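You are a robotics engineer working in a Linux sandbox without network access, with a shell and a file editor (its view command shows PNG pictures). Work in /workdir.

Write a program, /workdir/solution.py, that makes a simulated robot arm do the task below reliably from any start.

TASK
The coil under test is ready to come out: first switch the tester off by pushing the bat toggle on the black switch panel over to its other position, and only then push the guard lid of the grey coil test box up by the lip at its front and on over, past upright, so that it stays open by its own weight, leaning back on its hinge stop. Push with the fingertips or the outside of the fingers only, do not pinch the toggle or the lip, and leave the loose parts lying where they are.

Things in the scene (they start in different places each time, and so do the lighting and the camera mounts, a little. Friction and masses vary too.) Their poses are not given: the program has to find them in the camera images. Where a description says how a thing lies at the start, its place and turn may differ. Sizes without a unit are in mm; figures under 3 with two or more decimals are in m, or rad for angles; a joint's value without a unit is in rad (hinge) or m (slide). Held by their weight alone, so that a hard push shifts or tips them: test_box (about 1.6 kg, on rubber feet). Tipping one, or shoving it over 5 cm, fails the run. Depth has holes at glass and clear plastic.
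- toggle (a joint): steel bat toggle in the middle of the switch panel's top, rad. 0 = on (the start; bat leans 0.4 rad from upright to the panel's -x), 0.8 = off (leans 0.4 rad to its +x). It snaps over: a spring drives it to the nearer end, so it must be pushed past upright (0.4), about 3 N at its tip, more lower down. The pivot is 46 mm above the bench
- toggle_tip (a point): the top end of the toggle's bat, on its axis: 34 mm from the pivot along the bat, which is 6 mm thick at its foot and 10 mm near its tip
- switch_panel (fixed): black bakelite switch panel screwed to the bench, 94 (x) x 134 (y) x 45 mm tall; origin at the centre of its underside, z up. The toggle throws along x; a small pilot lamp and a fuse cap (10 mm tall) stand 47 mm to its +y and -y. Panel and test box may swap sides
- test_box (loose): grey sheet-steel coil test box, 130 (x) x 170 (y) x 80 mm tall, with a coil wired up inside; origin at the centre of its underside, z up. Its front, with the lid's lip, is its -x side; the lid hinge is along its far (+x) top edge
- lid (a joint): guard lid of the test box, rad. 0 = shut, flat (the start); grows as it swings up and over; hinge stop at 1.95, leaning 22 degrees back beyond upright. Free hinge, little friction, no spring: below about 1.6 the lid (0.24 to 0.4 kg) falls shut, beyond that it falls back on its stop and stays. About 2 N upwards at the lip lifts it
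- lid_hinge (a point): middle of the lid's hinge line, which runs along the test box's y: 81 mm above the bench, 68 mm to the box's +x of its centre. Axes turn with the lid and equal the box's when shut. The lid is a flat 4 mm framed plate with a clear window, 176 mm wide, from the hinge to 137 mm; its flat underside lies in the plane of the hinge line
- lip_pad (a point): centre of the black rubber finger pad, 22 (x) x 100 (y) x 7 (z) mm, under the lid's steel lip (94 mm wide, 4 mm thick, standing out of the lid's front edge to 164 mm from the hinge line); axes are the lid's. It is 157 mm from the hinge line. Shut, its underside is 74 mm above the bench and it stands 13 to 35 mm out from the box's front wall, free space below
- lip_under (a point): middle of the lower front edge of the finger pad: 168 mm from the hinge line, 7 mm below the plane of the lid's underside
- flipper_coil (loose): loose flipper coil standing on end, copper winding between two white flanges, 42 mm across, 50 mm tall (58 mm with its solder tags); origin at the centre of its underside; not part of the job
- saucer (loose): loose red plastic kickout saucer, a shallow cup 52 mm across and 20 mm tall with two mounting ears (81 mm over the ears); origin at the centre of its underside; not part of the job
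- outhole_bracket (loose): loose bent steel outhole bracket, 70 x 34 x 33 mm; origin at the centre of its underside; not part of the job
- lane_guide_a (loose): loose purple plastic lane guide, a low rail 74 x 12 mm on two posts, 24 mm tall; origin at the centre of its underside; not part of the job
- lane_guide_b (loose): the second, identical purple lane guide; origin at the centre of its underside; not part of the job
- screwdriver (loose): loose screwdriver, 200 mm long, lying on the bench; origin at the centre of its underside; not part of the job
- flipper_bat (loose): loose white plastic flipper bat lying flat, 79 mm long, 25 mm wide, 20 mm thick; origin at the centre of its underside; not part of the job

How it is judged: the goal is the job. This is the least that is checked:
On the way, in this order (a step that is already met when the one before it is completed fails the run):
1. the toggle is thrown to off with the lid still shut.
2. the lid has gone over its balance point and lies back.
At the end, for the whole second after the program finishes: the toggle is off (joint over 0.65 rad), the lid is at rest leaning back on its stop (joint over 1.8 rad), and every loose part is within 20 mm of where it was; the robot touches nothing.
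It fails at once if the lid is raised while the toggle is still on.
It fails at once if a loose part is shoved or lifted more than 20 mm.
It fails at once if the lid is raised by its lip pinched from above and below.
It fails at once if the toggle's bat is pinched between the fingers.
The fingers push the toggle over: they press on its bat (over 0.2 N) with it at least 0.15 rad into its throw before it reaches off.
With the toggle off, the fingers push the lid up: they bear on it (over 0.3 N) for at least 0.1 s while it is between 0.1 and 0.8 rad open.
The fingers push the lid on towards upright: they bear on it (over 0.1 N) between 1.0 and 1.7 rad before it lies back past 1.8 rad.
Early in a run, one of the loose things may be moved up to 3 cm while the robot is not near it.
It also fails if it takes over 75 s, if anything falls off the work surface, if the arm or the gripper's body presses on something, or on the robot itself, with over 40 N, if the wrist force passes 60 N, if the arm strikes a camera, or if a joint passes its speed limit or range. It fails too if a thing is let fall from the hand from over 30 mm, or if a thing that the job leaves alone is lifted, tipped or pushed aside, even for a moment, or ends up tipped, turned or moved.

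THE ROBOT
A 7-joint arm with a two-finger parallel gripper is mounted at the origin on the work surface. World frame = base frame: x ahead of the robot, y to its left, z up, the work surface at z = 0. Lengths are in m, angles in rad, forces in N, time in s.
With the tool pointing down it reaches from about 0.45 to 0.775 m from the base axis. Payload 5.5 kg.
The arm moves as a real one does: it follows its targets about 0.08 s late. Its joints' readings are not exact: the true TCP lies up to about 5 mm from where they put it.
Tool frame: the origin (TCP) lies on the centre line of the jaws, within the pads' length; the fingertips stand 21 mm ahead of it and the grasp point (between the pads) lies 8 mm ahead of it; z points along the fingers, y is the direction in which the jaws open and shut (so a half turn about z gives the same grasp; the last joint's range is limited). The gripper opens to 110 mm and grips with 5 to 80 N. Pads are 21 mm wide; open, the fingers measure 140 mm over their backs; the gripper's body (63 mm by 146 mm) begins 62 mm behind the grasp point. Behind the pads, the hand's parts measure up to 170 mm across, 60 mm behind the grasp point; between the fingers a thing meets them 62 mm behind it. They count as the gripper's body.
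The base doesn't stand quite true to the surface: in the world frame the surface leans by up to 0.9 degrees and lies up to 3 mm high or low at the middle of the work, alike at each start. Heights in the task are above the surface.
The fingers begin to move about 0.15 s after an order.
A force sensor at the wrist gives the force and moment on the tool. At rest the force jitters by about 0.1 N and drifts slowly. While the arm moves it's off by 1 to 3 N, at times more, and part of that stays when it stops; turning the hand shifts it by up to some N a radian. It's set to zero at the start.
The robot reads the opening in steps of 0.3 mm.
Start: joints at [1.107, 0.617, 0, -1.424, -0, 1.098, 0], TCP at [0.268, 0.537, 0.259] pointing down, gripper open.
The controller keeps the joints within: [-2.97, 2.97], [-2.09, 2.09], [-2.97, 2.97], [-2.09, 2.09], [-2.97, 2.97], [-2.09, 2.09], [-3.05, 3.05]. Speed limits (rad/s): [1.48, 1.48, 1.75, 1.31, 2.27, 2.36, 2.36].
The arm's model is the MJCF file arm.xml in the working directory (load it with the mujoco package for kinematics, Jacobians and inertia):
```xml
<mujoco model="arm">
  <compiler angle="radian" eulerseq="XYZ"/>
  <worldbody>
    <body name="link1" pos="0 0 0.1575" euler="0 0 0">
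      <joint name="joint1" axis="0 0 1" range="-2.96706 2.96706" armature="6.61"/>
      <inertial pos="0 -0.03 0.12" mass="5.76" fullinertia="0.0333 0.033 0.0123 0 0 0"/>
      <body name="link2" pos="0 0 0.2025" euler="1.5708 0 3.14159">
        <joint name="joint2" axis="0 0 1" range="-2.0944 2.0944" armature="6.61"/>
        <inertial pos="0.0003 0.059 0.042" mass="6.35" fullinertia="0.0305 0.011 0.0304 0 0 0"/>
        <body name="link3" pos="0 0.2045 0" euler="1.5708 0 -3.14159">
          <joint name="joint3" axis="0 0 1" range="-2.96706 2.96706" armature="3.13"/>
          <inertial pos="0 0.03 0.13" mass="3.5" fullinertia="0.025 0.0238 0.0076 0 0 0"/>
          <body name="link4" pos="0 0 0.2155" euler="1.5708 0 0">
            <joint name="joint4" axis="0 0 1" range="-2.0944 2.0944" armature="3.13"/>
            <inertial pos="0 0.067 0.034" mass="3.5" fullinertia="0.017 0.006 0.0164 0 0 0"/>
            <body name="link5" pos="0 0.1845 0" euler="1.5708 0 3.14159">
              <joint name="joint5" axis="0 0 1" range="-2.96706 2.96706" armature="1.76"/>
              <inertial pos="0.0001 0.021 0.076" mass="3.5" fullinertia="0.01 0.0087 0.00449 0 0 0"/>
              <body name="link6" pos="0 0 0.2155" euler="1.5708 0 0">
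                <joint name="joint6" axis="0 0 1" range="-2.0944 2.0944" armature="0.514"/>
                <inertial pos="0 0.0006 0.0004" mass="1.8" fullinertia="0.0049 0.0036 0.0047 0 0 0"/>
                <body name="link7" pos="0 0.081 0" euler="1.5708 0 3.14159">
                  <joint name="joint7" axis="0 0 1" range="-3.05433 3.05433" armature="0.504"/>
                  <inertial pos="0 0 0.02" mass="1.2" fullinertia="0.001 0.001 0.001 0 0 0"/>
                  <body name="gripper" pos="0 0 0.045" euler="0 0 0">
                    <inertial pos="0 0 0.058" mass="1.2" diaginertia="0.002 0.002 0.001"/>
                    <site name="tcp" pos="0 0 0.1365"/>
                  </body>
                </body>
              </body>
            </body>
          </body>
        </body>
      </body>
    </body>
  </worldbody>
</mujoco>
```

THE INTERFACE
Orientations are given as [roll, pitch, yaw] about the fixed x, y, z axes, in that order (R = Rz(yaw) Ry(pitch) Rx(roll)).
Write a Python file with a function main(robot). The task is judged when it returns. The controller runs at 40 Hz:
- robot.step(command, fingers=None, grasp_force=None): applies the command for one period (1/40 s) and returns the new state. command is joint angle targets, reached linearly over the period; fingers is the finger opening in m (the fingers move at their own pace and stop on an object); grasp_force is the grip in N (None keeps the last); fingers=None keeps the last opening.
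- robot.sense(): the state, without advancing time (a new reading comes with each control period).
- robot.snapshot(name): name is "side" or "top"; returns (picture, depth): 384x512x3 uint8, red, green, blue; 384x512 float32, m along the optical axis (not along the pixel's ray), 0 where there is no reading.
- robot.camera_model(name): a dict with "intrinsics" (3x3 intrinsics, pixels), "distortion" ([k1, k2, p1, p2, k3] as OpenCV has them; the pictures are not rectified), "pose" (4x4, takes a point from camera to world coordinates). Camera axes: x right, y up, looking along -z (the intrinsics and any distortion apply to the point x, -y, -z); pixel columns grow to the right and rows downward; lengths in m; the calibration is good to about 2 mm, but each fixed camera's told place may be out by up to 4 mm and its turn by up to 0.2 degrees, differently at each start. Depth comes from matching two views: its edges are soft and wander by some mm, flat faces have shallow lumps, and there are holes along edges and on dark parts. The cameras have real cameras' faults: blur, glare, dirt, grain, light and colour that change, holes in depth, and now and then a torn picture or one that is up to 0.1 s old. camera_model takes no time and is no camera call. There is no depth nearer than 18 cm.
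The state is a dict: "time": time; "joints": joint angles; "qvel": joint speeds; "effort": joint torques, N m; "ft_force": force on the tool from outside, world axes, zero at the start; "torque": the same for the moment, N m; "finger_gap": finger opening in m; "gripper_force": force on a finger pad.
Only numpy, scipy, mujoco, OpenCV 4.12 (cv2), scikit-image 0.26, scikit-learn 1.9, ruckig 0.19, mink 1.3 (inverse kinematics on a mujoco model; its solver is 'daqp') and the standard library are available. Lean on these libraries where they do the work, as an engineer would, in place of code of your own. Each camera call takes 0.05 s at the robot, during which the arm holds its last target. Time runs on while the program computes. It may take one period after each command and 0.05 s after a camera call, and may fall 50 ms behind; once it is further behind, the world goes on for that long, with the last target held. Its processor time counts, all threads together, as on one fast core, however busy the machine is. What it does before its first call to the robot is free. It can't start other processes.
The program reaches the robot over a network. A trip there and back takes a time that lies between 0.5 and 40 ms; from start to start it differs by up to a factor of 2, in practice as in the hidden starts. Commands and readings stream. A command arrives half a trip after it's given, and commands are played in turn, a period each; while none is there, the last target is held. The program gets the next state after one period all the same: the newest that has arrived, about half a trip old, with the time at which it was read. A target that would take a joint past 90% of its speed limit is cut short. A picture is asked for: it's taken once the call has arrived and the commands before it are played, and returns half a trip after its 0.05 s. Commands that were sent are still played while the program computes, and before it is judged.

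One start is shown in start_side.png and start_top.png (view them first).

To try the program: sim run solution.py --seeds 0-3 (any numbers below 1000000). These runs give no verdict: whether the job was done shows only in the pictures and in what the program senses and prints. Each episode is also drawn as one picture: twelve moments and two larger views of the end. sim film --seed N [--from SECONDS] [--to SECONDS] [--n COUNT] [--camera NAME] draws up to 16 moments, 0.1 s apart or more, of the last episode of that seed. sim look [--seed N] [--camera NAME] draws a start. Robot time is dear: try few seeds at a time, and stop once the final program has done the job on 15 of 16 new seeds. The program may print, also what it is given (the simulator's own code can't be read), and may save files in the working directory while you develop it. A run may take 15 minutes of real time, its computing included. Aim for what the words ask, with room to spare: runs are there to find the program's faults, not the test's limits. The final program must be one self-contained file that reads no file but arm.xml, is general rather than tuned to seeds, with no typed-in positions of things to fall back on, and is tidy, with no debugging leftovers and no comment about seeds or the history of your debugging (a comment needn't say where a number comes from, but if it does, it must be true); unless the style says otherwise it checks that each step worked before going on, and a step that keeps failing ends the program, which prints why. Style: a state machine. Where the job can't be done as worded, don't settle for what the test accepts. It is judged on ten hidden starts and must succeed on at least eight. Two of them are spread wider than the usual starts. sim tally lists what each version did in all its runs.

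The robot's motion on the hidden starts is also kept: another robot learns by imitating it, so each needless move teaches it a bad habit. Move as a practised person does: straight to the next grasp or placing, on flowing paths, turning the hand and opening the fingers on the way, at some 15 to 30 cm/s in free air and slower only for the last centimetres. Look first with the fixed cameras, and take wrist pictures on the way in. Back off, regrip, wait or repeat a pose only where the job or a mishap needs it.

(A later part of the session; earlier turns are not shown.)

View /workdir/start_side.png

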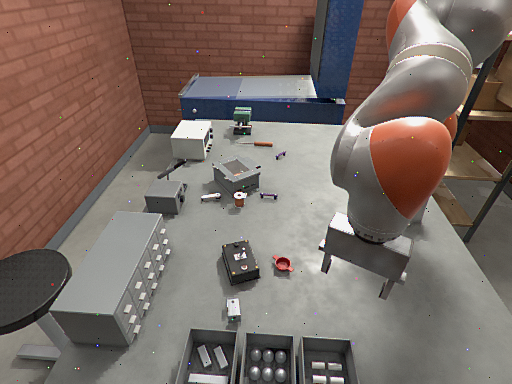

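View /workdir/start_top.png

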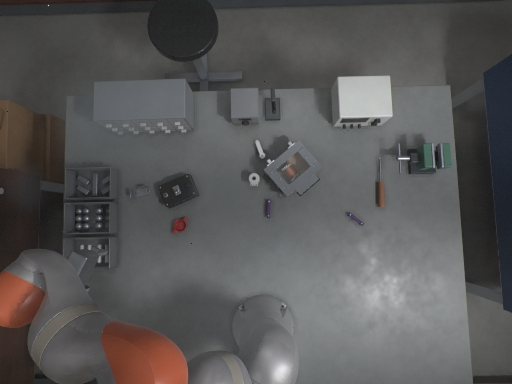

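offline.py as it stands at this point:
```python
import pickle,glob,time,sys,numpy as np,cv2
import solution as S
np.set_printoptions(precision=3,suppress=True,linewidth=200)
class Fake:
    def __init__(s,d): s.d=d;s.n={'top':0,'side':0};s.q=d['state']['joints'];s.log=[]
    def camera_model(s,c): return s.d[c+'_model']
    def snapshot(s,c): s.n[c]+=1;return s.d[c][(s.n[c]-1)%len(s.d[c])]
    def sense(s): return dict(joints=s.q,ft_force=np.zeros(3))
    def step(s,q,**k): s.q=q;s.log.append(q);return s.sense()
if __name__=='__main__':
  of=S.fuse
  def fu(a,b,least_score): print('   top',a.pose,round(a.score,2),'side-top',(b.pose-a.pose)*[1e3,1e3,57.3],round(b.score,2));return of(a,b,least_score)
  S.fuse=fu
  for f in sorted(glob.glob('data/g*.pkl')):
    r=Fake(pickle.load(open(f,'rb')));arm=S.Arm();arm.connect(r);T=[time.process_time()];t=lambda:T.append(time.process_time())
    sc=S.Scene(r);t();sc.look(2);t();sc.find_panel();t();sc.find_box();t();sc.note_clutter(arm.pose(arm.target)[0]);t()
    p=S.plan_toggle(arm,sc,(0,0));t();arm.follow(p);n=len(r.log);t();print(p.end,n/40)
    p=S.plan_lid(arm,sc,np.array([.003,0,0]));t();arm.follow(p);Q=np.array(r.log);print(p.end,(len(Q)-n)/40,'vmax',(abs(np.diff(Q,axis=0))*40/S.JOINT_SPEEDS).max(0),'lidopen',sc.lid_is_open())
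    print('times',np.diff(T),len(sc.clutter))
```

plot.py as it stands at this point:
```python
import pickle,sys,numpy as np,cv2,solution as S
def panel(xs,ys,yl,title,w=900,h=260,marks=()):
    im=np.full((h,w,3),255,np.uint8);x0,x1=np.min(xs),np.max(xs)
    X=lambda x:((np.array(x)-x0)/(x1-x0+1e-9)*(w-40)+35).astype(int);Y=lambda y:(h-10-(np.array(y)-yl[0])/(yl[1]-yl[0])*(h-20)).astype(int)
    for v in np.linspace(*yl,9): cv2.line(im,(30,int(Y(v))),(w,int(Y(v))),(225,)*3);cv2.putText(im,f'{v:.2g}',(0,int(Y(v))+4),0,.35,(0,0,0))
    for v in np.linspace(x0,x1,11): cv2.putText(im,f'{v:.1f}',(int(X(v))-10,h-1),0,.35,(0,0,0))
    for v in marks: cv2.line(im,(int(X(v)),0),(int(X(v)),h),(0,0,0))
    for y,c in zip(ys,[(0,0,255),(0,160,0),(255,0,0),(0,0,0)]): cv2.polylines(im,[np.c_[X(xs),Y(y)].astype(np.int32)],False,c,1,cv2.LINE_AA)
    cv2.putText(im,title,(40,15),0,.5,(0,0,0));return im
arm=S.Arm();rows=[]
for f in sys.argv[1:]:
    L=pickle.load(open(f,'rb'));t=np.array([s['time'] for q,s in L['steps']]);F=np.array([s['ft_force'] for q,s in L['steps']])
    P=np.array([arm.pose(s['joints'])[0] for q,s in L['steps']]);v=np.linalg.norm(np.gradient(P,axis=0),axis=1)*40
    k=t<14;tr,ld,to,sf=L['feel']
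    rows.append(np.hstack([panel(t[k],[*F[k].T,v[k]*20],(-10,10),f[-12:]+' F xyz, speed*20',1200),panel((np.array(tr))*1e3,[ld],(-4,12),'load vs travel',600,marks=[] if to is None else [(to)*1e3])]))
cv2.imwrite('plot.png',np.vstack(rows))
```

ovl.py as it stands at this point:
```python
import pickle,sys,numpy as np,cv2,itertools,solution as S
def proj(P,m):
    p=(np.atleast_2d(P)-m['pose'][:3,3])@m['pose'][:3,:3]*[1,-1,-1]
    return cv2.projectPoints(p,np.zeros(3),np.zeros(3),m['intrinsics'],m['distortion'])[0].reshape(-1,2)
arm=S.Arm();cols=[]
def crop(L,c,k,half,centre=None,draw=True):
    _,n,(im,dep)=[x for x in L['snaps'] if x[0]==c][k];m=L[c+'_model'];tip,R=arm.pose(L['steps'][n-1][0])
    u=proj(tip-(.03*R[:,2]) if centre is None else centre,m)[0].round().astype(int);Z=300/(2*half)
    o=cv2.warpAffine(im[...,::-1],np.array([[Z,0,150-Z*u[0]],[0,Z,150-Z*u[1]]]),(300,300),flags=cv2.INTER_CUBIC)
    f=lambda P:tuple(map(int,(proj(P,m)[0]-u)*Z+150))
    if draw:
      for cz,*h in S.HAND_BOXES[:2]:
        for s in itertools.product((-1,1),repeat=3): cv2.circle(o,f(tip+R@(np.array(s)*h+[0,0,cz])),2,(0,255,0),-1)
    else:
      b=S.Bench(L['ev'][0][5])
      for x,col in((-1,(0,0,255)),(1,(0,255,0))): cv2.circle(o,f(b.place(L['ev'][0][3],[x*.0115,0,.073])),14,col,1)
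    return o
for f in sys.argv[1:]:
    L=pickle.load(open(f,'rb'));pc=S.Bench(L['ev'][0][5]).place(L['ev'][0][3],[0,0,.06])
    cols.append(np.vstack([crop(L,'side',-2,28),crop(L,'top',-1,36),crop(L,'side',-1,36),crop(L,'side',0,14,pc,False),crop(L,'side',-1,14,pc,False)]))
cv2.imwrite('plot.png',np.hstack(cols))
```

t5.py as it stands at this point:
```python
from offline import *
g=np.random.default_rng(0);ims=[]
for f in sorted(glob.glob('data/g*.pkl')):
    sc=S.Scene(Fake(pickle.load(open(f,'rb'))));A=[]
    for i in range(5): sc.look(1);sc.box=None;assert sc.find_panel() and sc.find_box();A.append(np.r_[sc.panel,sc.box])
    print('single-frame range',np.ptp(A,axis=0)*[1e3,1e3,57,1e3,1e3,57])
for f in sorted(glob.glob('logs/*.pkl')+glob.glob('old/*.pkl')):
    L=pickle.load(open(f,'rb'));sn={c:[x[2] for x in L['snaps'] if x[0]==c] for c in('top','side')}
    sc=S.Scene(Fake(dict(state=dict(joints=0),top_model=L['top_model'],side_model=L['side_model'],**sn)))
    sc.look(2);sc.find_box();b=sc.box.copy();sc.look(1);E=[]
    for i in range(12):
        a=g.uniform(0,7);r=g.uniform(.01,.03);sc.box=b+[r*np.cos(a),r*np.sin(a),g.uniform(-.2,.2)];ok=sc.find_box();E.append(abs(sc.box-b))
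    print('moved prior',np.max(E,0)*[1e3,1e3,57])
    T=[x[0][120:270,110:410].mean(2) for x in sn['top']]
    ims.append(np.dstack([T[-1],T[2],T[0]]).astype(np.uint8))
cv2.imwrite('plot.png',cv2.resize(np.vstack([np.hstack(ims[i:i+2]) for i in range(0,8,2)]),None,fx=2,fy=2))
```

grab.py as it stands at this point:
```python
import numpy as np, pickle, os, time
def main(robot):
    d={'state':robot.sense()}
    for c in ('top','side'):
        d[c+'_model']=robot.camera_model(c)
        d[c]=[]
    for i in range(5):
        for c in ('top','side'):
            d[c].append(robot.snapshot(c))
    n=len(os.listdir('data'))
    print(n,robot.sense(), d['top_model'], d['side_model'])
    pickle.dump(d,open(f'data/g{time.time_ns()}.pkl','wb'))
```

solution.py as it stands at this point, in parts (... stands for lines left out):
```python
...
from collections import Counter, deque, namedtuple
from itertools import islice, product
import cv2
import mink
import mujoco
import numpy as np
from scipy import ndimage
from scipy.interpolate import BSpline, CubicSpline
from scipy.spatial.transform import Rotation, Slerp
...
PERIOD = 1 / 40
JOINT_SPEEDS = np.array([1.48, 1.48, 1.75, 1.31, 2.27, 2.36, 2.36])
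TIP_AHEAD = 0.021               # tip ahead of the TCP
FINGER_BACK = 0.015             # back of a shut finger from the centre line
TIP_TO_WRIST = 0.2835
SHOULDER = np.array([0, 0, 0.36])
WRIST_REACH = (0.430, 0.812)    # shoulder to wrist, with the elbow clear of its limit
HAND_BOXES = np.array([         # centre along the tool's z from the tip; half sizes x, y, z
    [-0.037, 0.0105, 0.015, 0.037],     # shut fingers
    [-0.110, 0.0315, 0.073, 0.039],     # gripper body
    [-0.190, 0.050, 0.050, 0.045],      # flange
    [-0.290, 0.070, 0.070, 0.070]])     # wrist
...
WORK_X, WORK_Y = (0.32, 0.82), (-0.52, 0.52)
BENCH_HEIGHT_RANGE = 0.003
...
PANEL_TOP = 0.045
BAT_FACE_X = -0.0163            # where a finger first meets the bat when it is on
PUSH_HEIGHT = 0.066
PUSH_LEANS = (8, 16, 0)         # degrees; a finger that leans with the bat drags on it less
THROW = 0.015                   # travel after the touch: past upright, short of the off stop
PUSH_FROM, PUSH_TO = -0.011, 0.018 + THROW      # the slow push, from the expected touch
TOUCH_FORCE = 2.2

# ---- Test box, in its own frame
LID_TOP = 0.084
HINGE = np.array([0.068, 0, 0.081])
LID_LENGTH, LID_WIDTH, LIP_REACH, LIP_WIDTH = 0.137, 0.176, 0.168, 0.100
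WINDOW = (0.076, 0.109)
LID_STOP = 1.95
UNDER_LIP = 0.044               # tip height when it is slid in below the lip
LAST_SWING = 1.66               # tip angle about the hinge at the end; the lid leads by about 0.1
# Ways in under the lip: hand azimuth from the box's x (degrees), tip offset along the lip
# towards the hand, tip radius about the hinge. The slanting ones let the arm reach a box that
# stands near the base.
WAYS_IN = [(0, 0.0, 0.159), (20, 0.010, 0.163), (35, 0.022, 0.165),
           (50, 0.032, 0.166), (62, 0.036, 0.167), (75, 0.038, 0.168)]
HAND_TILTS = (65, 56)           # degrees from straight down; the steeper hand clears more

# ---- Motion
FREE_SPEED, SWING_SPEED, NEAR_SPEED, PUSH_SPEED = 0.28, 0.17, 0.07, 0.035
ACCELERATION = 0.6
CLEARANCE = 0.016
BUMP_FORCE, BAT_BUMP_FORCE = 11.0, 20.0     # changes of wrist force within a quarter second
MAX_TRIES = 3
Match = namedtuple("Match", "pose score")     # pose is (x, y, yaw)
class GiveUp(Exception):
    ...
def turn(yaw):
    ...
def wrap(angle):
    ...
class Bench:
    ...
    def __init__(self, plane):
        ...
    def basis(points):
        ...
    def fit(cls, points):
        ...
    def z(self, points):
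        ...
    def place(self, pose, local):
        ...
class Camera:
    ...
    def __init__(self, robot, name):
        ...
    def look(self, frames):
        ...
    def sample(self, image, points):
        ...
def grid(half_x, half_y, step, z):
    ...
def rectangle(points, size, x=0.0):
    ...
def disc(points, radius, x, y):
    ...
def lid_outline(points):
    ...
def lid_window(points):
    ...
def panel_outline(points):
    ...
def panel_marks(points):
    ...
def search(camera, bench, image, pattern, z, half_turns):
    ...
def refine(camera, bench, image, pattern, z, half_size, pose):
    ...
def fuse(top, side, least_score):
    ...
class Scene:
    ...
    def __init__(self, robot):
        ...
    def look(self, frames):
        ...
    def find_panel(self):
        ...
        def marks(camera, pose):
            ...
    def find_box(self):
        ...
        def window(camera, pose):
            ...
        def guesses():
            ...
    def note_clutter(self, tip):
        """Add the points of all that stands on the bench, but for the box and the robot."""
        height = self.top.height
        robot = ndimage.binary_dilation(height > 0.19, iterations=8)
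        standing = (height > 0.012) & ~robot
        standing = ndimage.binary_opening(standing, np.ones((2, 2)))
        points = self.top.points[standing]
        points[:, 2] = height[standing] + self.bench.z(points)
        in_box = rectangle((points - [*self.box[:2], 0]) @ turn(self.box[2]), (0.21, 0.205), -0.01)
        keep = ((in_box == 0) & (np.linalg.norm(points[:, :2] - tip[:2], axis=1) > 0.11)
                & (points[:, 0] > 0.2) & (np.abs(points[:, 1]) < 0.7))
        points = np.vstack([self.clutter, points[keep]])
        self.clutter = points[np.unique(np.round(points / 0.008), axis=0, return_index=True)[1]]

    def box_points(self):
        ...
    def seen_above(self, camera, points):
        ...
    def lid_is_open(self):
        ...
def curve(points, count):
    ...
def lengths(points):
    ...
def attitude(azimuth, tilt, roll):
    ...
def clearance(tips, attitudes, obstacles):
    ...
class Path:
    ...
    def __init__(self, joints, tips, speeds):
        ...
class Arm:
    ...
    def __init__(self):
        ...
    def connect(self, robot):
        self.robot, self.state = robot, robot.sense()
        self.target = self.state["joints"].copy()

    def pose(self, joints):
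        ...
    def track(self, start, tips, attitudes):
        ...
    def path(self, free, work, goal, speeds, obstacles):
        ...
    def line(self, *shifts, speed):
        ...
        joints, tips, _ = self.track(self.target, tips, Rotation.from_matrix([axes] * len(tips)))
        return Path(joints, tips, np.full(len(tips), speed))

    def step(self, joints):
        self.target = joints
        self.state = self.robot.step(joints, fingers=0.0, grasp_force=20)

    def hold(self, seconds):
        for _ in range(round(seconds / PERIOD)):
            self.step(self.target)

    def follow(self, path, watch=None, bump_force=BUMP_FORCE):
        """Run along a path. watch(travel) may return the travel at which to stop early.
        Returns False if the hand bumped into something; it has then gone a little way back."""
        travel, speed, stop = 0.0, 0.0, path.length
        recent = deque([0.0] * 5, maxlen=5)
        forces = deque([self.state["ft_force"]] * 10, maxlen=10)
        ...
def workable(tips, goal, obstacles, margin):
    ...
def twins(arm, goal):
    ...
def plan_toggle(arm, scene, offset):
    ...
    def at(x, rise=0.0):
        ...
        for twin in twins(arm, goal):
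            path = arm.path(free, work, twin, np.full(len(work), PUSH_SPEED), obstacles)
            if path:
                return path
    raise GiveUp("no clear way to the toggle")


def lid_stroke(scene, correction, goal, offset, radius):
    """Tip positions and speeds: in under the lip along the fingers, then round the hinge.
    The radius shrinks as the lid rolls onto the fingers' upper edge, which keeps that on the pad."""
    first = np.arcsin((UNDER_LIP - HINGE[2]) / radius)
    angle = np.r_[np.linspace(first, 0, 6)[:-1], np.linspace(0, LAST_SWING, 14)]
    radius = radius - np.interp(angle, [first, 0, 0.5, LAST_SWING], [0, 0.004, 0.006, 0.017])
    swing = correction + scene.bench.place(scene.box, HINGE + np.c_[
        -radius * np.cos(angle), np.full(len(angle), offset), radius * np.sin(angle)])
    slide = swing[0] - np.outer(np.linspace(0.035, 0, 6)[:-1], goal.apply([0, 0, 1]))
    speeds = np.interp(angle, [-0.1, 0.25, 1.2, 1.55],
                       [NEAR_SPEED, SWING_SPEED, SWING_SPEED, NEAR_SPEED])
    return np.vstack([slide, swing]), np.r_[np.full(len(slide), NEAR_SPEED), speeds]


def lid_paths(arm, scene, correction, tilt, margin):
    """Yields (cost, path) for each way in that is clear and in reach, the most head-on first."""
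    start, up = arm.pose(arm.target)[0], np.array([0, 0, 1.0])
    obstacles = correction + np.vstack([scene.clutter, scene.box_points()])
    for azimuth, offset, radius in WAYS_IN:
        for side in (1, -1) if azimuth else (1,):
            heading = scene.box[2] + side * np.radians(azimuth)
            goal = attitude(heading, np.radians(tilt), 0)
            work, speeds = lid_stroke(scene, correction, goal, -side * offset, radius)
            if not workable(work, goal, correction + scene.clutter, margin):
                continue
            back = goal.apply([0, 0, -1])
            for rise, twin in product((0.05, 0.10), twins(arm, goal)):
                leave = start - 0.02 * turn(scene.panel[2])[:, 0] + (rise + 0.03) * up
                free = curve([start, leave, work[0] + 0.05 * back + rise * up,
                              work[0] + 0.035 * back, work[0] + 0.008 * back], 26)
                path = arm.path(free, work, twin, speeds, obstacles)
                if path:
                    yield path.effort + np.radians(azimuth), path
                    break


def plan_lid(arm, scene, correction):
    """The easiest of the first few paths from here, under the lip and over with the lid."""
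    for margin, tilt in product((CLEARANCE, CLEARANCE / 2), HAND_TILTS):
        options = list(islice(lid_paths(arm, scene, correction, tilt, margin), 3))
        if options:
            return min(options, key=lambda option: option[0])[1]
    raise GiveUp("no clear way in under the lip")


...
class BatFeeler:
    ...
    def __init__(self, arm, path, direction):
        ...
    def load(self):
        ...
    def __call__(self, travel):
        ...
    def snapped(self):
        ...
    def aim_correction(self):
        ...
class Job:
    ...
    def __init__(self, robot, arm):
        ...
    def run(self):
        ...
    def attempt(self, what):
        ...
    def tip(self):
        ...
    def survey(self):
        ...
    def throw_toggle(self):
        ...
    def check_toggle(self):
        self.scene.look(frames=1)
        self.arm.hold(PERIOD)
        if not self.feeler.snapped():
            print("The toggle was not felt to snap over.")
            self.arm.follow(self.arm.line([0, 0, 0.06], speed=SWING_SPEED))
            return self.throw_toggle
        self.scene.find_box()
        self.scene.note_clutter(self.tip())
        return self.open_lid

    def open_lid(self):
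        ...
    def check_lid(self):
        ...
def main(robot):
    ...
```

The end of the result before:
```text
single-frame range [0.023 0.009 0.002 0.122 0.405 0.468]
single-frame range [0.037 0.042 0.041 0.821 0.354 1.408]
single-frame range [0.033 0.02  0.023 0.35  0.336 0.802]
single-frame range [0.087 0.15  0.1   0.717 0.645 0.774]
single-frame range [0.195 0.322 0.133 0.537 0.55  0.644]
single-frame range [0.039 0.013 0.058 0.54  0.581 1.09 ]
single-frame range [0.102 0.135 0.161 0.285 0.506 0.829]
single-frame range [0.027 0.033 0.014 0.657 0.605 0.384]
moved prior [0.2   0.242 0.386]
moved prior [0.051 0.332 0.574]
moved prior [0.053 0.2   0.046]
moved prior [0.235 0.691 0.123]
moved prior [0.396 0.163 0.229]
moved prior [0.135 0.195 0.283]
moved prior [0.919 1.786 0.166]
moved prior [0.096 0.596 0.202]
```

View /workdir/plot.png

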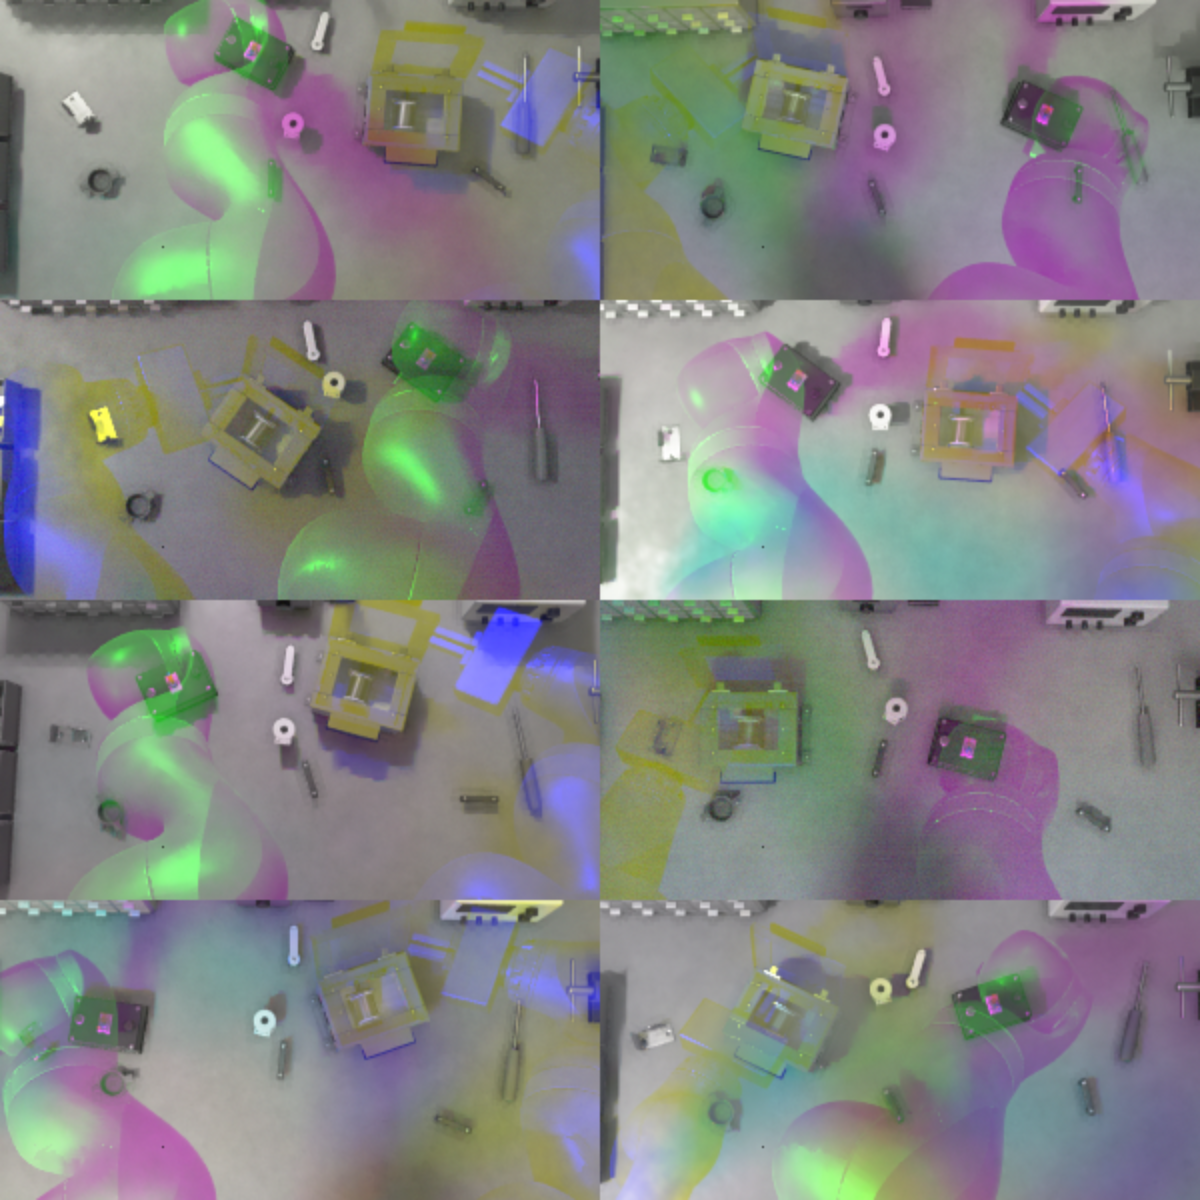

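```bash
cd /workdir; python - <<'E'
s=open('solution.py').read()
def rep(a,b):
    global s
    assert s.count(a)==1,a
    s=s.replace(a,b)
rep('''        in_box = rectangle((points - [*self.box[:2], 0]) @ turn(self.box[2]), (0.21, 0.205), -0.01)
        keep = ((in_box == 0)''','''        local = (points - [*self.box[:2], 0]) @ turn(self.box[2])
        in_box = rectangle(local, (0.19, 0.206), 0.011) + rectangle(local, (0.06, 0.13), -0.085)
        keep = ((in_box == 0)''')
rep("UNDER_LIP = 0.044               # tip height when it is slid in below the lip\n","")
rep("HAND_TILTS = (65, 56)           # degrees from straight down; the steeper hand clears more",
"""# Hand tilt from straight down (degrees) and tip height as it slides in. The steeper hand is the
# second choice: its body clears taller parts, but it has less room below the lip.
HAND_TILTS = [(65, 0.046), (56, 0.043)]""")
rep("def lid_stroke(scene, correction, goal, offset, radius):","def lid_stroke(scene, correction, goal, height, offset, radius):")
rep("(UNDER_LIP - HINGE[2])","(height - HINGE[2])")
rep("correction, tilt, margin):","correction, tilt, height, margin):")
rep("goal, -side * offset","goal, height, -side * offset")
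rep("for margin, tilt in product","for margin, (tilt, height) in product");rep("correction, tilt, margin), 3","correction, tilt, height, margin), 3")
rep('''    def hold(self, seconds):
        for _ in range(round(seconds / PERIOD)):
            self.step(self.target)

''','')
rep("        self.arm.hold(PERIOD)\n","        self.arm.sense()\n")
rep('''        self.robot, self.state = robot, robot.sense()
        self.target = self.state["joints"].copy()
''','''        self.robot = robot
        self.sense()
        self.target = self.state["joints"].copy()

    def sense(self):
        self.state = self.robot.sense()
''')
open('solution.py','w').write(s)
E
cat > t6.py <<'E'
from offline import *
for f in sorted(glob.glob('logs/*.pkl')+glob.glob('old/*.pkl')):
    L=pickle.load(open(f,'rb'));sn={c:[x[2] for x in L['snaps'] if x[0]==c] for c in('top','side')}
    r=Fake(dict(state=L['steps'][0][1],top_model=L['top_model'],side_model=L['side_model'],**sn));arm=S.Arm();arm.connect(r);sc=S.Scene(r)
    sc.look(2);sc.find_panel();sc.find_box();sc.note_clutter(arm.pose(arm.target)[0]);n=len(sc.clutter)
    arm.target=L['steps'][L['ev'][1][2]-1][0];sc.look(1);sc.find_box();sc.note_clutter(arm.pose(arm.target)[0])
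    loc=(sc.clutter-[*sc.box[:2],0])@S.turn(sc.box[2]);k=(loc[:,0]<-.06)&(loc[:,0]>-.2)&(abs(loc[:,1])<.15)
    az=lambda q:round(np.degrees(S.wrap(np.arctan2(*arm.pose(q)[1][1::-1,2])-sc.box[2])))
    p=S.plan_lid(arm,sc,np.array([.004,0,0]));print(n,len(sc.clutter),k.sum(),loc[k,2].max(initial=0).round(3),az(p.end),az(L['steps'][-1][0]))
E
python t6.py; mv logs/* old/; cat solution.py tail.txt > dev.py; sim run dev.py --seeds 8-11 | grep -v -e '^    open_lid' -e '^    throw' -e drawn; python plot.py logs/*.pkl; cp plot.png force.png; python ovl.py logs/*.pkl
```

View /workdir/force.png

View /workdir/plot.png

```text
5632 7520 8 0.025 50 62
5591 7693 10 0.015 -35 -35
5953 7741 1 0.015 -50 -35
5536 7584 1 0.016 50 49
5678 7787 124 0.054 75 75
5740 7656 21 0.026 -20 -20
5657 7673 6 0.022 35 50
5567 7502 16 0.031 -35 0
seed 8: ran (12.75 s, 0.48 s of it while the program computed)
  peaks (forces smoothed over 0.04 s; joint_speed as a share of its limit): {'wrist_N': 6.97, 'joint_speed': 0.46}
  printed:
    survey 0.12 [ 0.585  -0.2335 -0.1749] [0.5106 0.232  0.2505] -0.0009
      touch 6.2
    check_toggle 5.28 [ 0.585  -0.2335 -0.1749] [0.5107 0.2321 0.2472] -0.0009
    Done: the toggle is off and the lid lies back on its stop.
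    check_lid 11.27 [ 0.585  -0.2335 -0.1749] [0.5107 0.2321 0.2472] -0.0009
    logs/r1799216681431138720.pkl
seed 9: ran (12.15 s, 0.5 s of it while the program computed)
  peaks (forces smoothed over 0.04 s; joint_speed as a share of its limit): {'wrist_N': 5.98, 'joint_speed': 0.6}
  printed:
    survey 0.12 [0.5675 0.2119 0.586 ] [ 0.5748 -0.2336  0.1597] -0.0025
      touch 0.7
    check_toggle 3.92 [0.5675 0.2119 0.586 ] [ 0.5765 -0.2373  0.161 ] -0.0025
    Done: the toggle is off and the lid lies back on its stop.
    check_lid 10.65 [0.5675 0.2119 0.586 ] [ 0.5765 -0.2373  0.161 ] -0.0025
    logs/r1799216680854165702.pkl
seed 10: ran (14.02 s, 0.38 s of it while the program computed)
  peaks (forces smoothed over 0.04 s; joint_speed as a share of its limit): {'wrist_N': 6.28, 'joint_speed': 0.61}
  printed:
    survey 0.13 [ 0.6046 -0.2591  0.4781] [ 0.6153  0.2082 -0.3365] -0.003
      touch 1.8
    check_toggle 5.38 [ 0.6046 -0.2591  0.4781] [ 0.6149  0.2082 -0.3401] -0.003
    Done: the toggle is off and the lid lies back on its stop.
    check_lid 12.53 [ 0.6046 -0.2591  0.4781] [ 0.6149  0.2082 -0.3401] -0.003
    logs/r1799216681522659410.pkl
seed 11: ran (12.88 s, 0.43 s of it while the program computed)
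  peaks (forces smoothed over 0.04 s; joint_speed as a share of its limit): {'wrist_N': 6.98, 'joint_speed': 0.6}
  printed:
    survey 0.11 [ 0.6871 -0.1135 -0.5144] [ 0.5783  0.2506 -0.4361] -0.0016
      touch 4.3
    check_toggle 4.85 [ 0.6871 -0.1135 -0.5144] [ 0.5783  0.2507 -0.4452] -0.0016
    Done: the toggle is off and the lid lies back on its stop.
    check_lid 11.38 [ 0.6871 -0.1135 -0.5144] [ 0.5783  0.2507 -0.4452] -0.0016
    logs/r1799216679684495212.pkl
4 run
```

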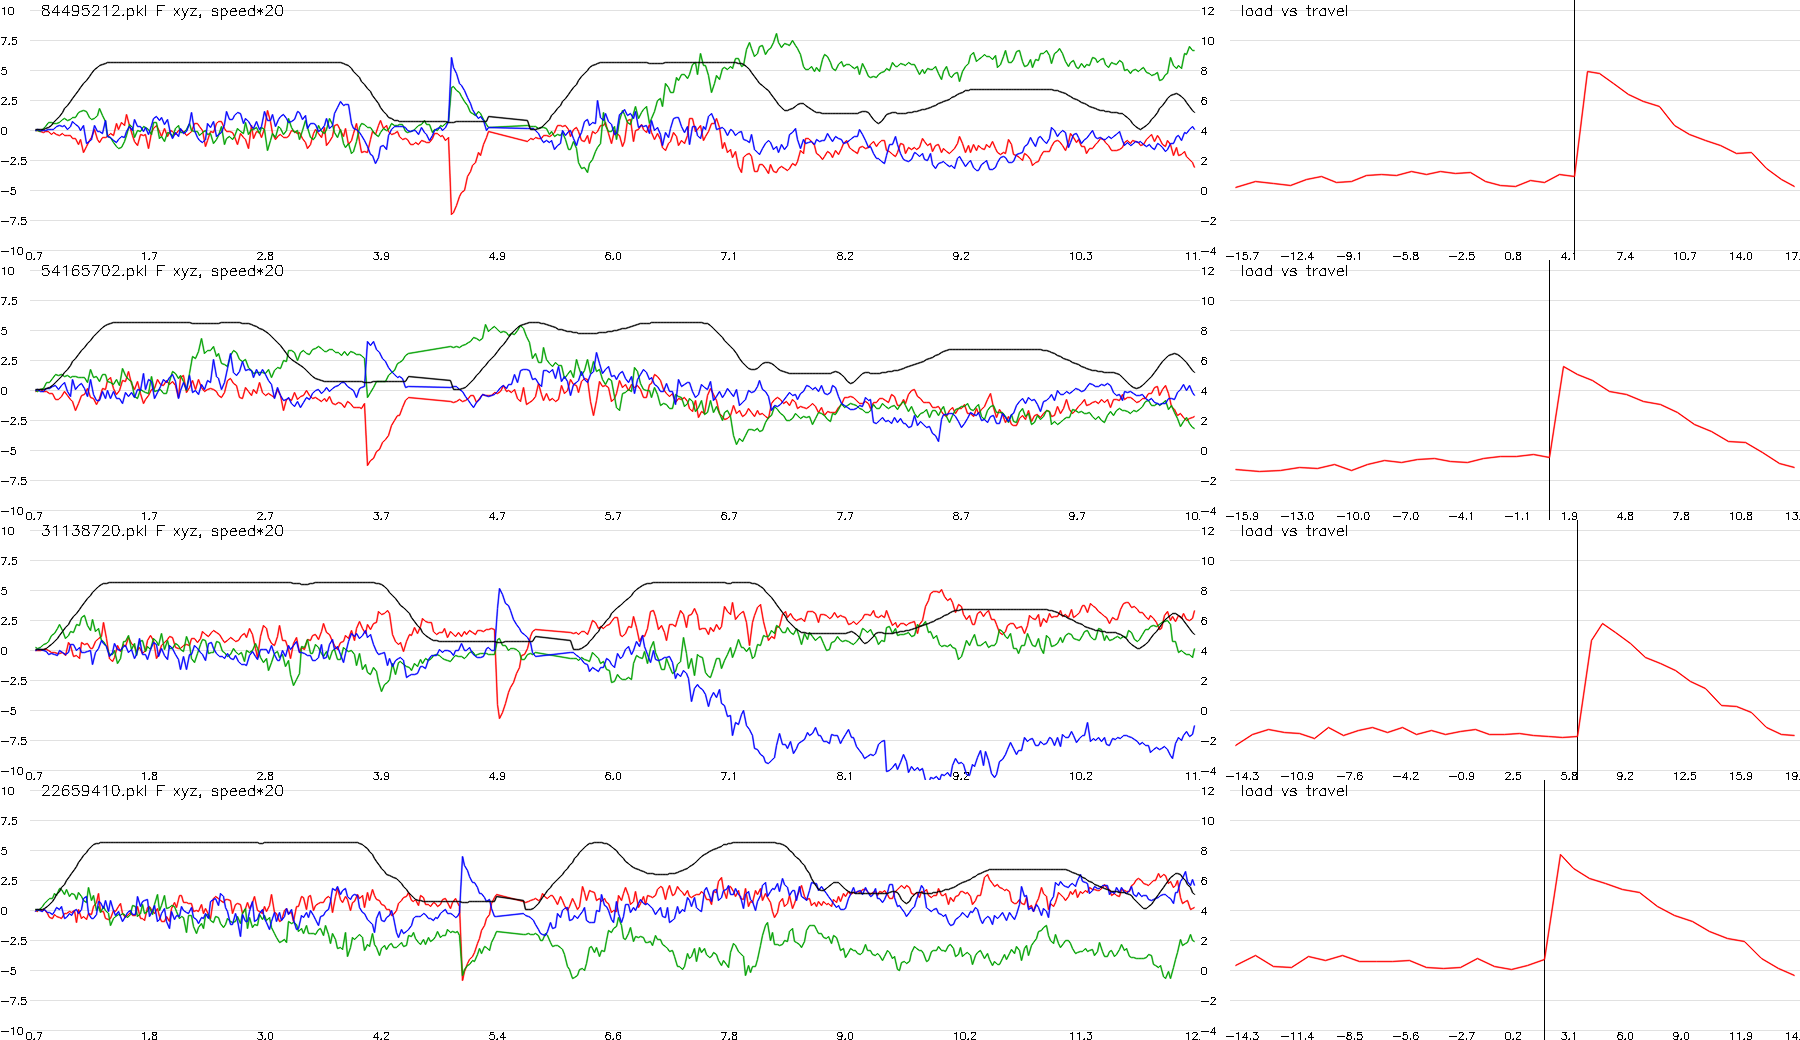

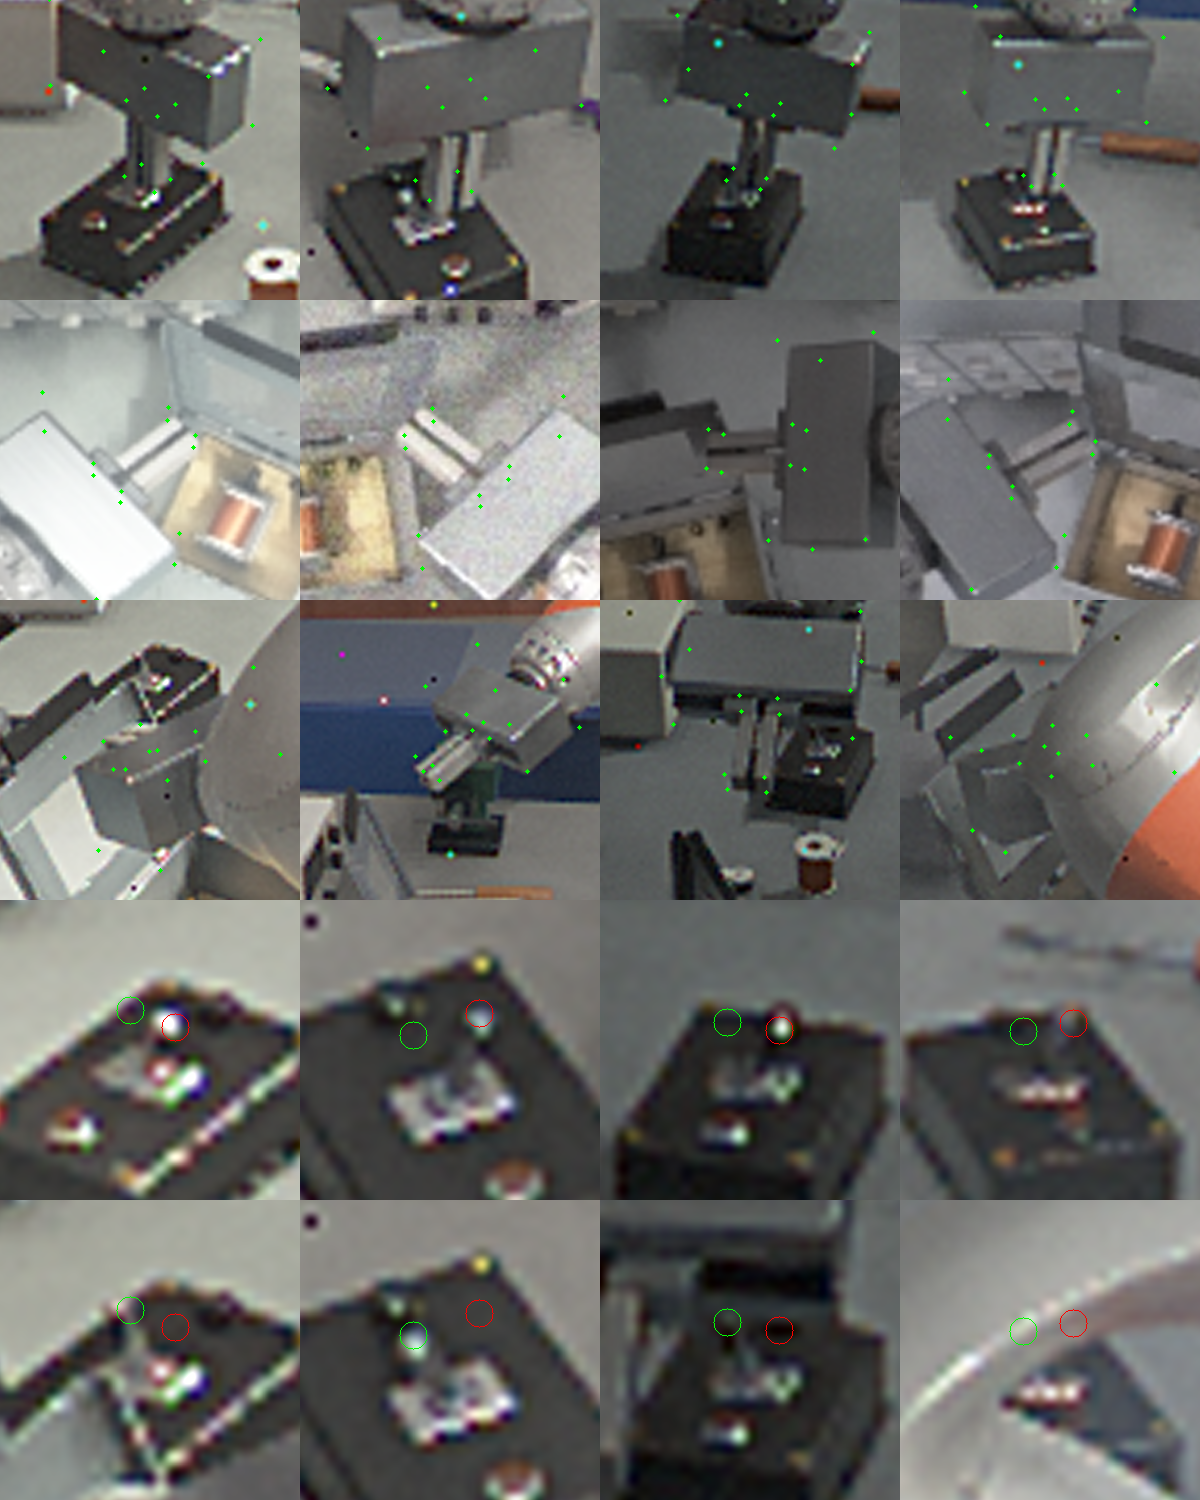

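```bash
cd /workdir; python - <<'E'
s=open('solution.py').read()
a='''        in_box = rectangle(local, (0.19, 0.206), 0.011) + rectangle(local, (0.06, 0.13), -0.085)
'''
assert a in s
s=s.replace(a,'''        fringe = np.where(points[:, 2] < 0.035, 0.056, 0.03)    # soft depth edges spread at the foot
        in_box = (rectangle(local, (0.16 + fringe, LID_WIDTH + fringe), 0.011)
                  + rectangle(local, (0.03 + fringe, LIP_WIDTH + fringe), -LIP_REACH / 2))
''')
open('solution.py','w').write(s)
E
python t6.py; mv logs/* old/
for sg in -1 1; do cat solution.py tail.txt > fault.py; cat >> fault.py <<E

_ct = Job.check_toggle
def check_toggle(self):
    r = _ct(self)
    self.scene.box = self.scene.box + $sg * 0.03 * turn(self.scene.box[2])[:, 0]
    return r
Job.check_toggle = check_toggle
E
sim run fault.py --seeds 1$((3+sg)) | grep -v '^    throw'; done
```

```text
5749 7694 2 0.04 -20 -20
5801 7707 19 0.022 35 35
5585 7572 10 0.017 75 75
5661 7563 0 0.0 -35 -35
5640 7645 0 0.0 35 50
5545 7469 6 0.016 -35 0
5615 7501 7 0.025 50 62
5574 7664 6 0.014 -35 -35
5943 7729 0 0.0 -50 -35
5516 7557 0 0.0 50 49
5671 7770 124 0.054 75 75
5703 7600 16 0.015 -20 -20
seed 12: ran (16.61 s, 0.28 s of it while the program computed)
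  peaks (forces smoothed over 0.04 s; joint_speed as a share of its limit): {'wrist_N': 5.99, 'joint_speed': 0.53}
  printed:
    survey 0.0 [ 0.6222  0.3111 -0.5401] [ 0.6184 -0.1355 -0.1667] 0.0009
      touch 3.8
    check_toggle 3.42 [ 0.6222  0.3111 -0.5401] [ 0.5863 -0.1307 -0.1611] 0.0009
    open_lid 3.59 [ 0.6222  0.3111 -0.5401] [ 0.5863 -0.1307 -0.1611] 0.0009
    The lid is still shut.
    check_lid 9.39 [ 0.6222  0.3111 -0.5401] [ 0.6169 -0.1354 -0.1611] 0.0009
    open_lid 9.57 [ 0.6222  0.3111 -0.5401] [ 0.6169 -0.1354 -0.1611] 0.0009
    Done: the toggle is off and the lid lies back on its stop.
    check_lid 15.11 [ 0.6222  0.3111 -0.5401] [ 0.6169 -0.1354 -0.1611] 0.0009
    logs/r1799216748855688132.pkl
seed 12 drawn, picture: /workdir/pics/film_21_12.png
1 run
seed 14: ran (14.48 s, 0.33 s of it while the program computed)
  peaks (forces smoothed over 0.04 s; joint_speed as a share of its limit): {'wrist_N': 16.55, 'joint_speed': 0.6}
  printed:
    survey 0.03 [0.5557 0.2874 0.3057] [ 0.5184 -0.2679 -0.0061] -0.003
      touch 1.7
    check_toggle 3.42 [0.5557 0.2874 0.3057] [ 0.5472 -0.2671 -0.0097] -0.003
    The hand bumped into something on its way to open the lid.
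    open_lid 3.58 [0.5557 0.2874 0.3057] [ 0.5472 -0.2671 -0.0097] -0.003
    The lid is still shut.
    check_lid 7.69 [0.5557 0.2874 0.3057] [ 0.5235 -0.267   0.0051] -0.003
    open_lid 7.86 [0.5557 0.2874 0.3057] [ 0.5235 -0.267   0.0051] -0.003
    Done: the toggle is off and the lid lies back on its stop.
    check_lid 13.0 [0.5557 0.2874 0.3057] [ 0.5235 -0.267   0.0051] -0.003
    logs/r1799216778111482970.pkl
seed 14 drawn, picture: /workdir/pics/film_22_14.png
1 run
```

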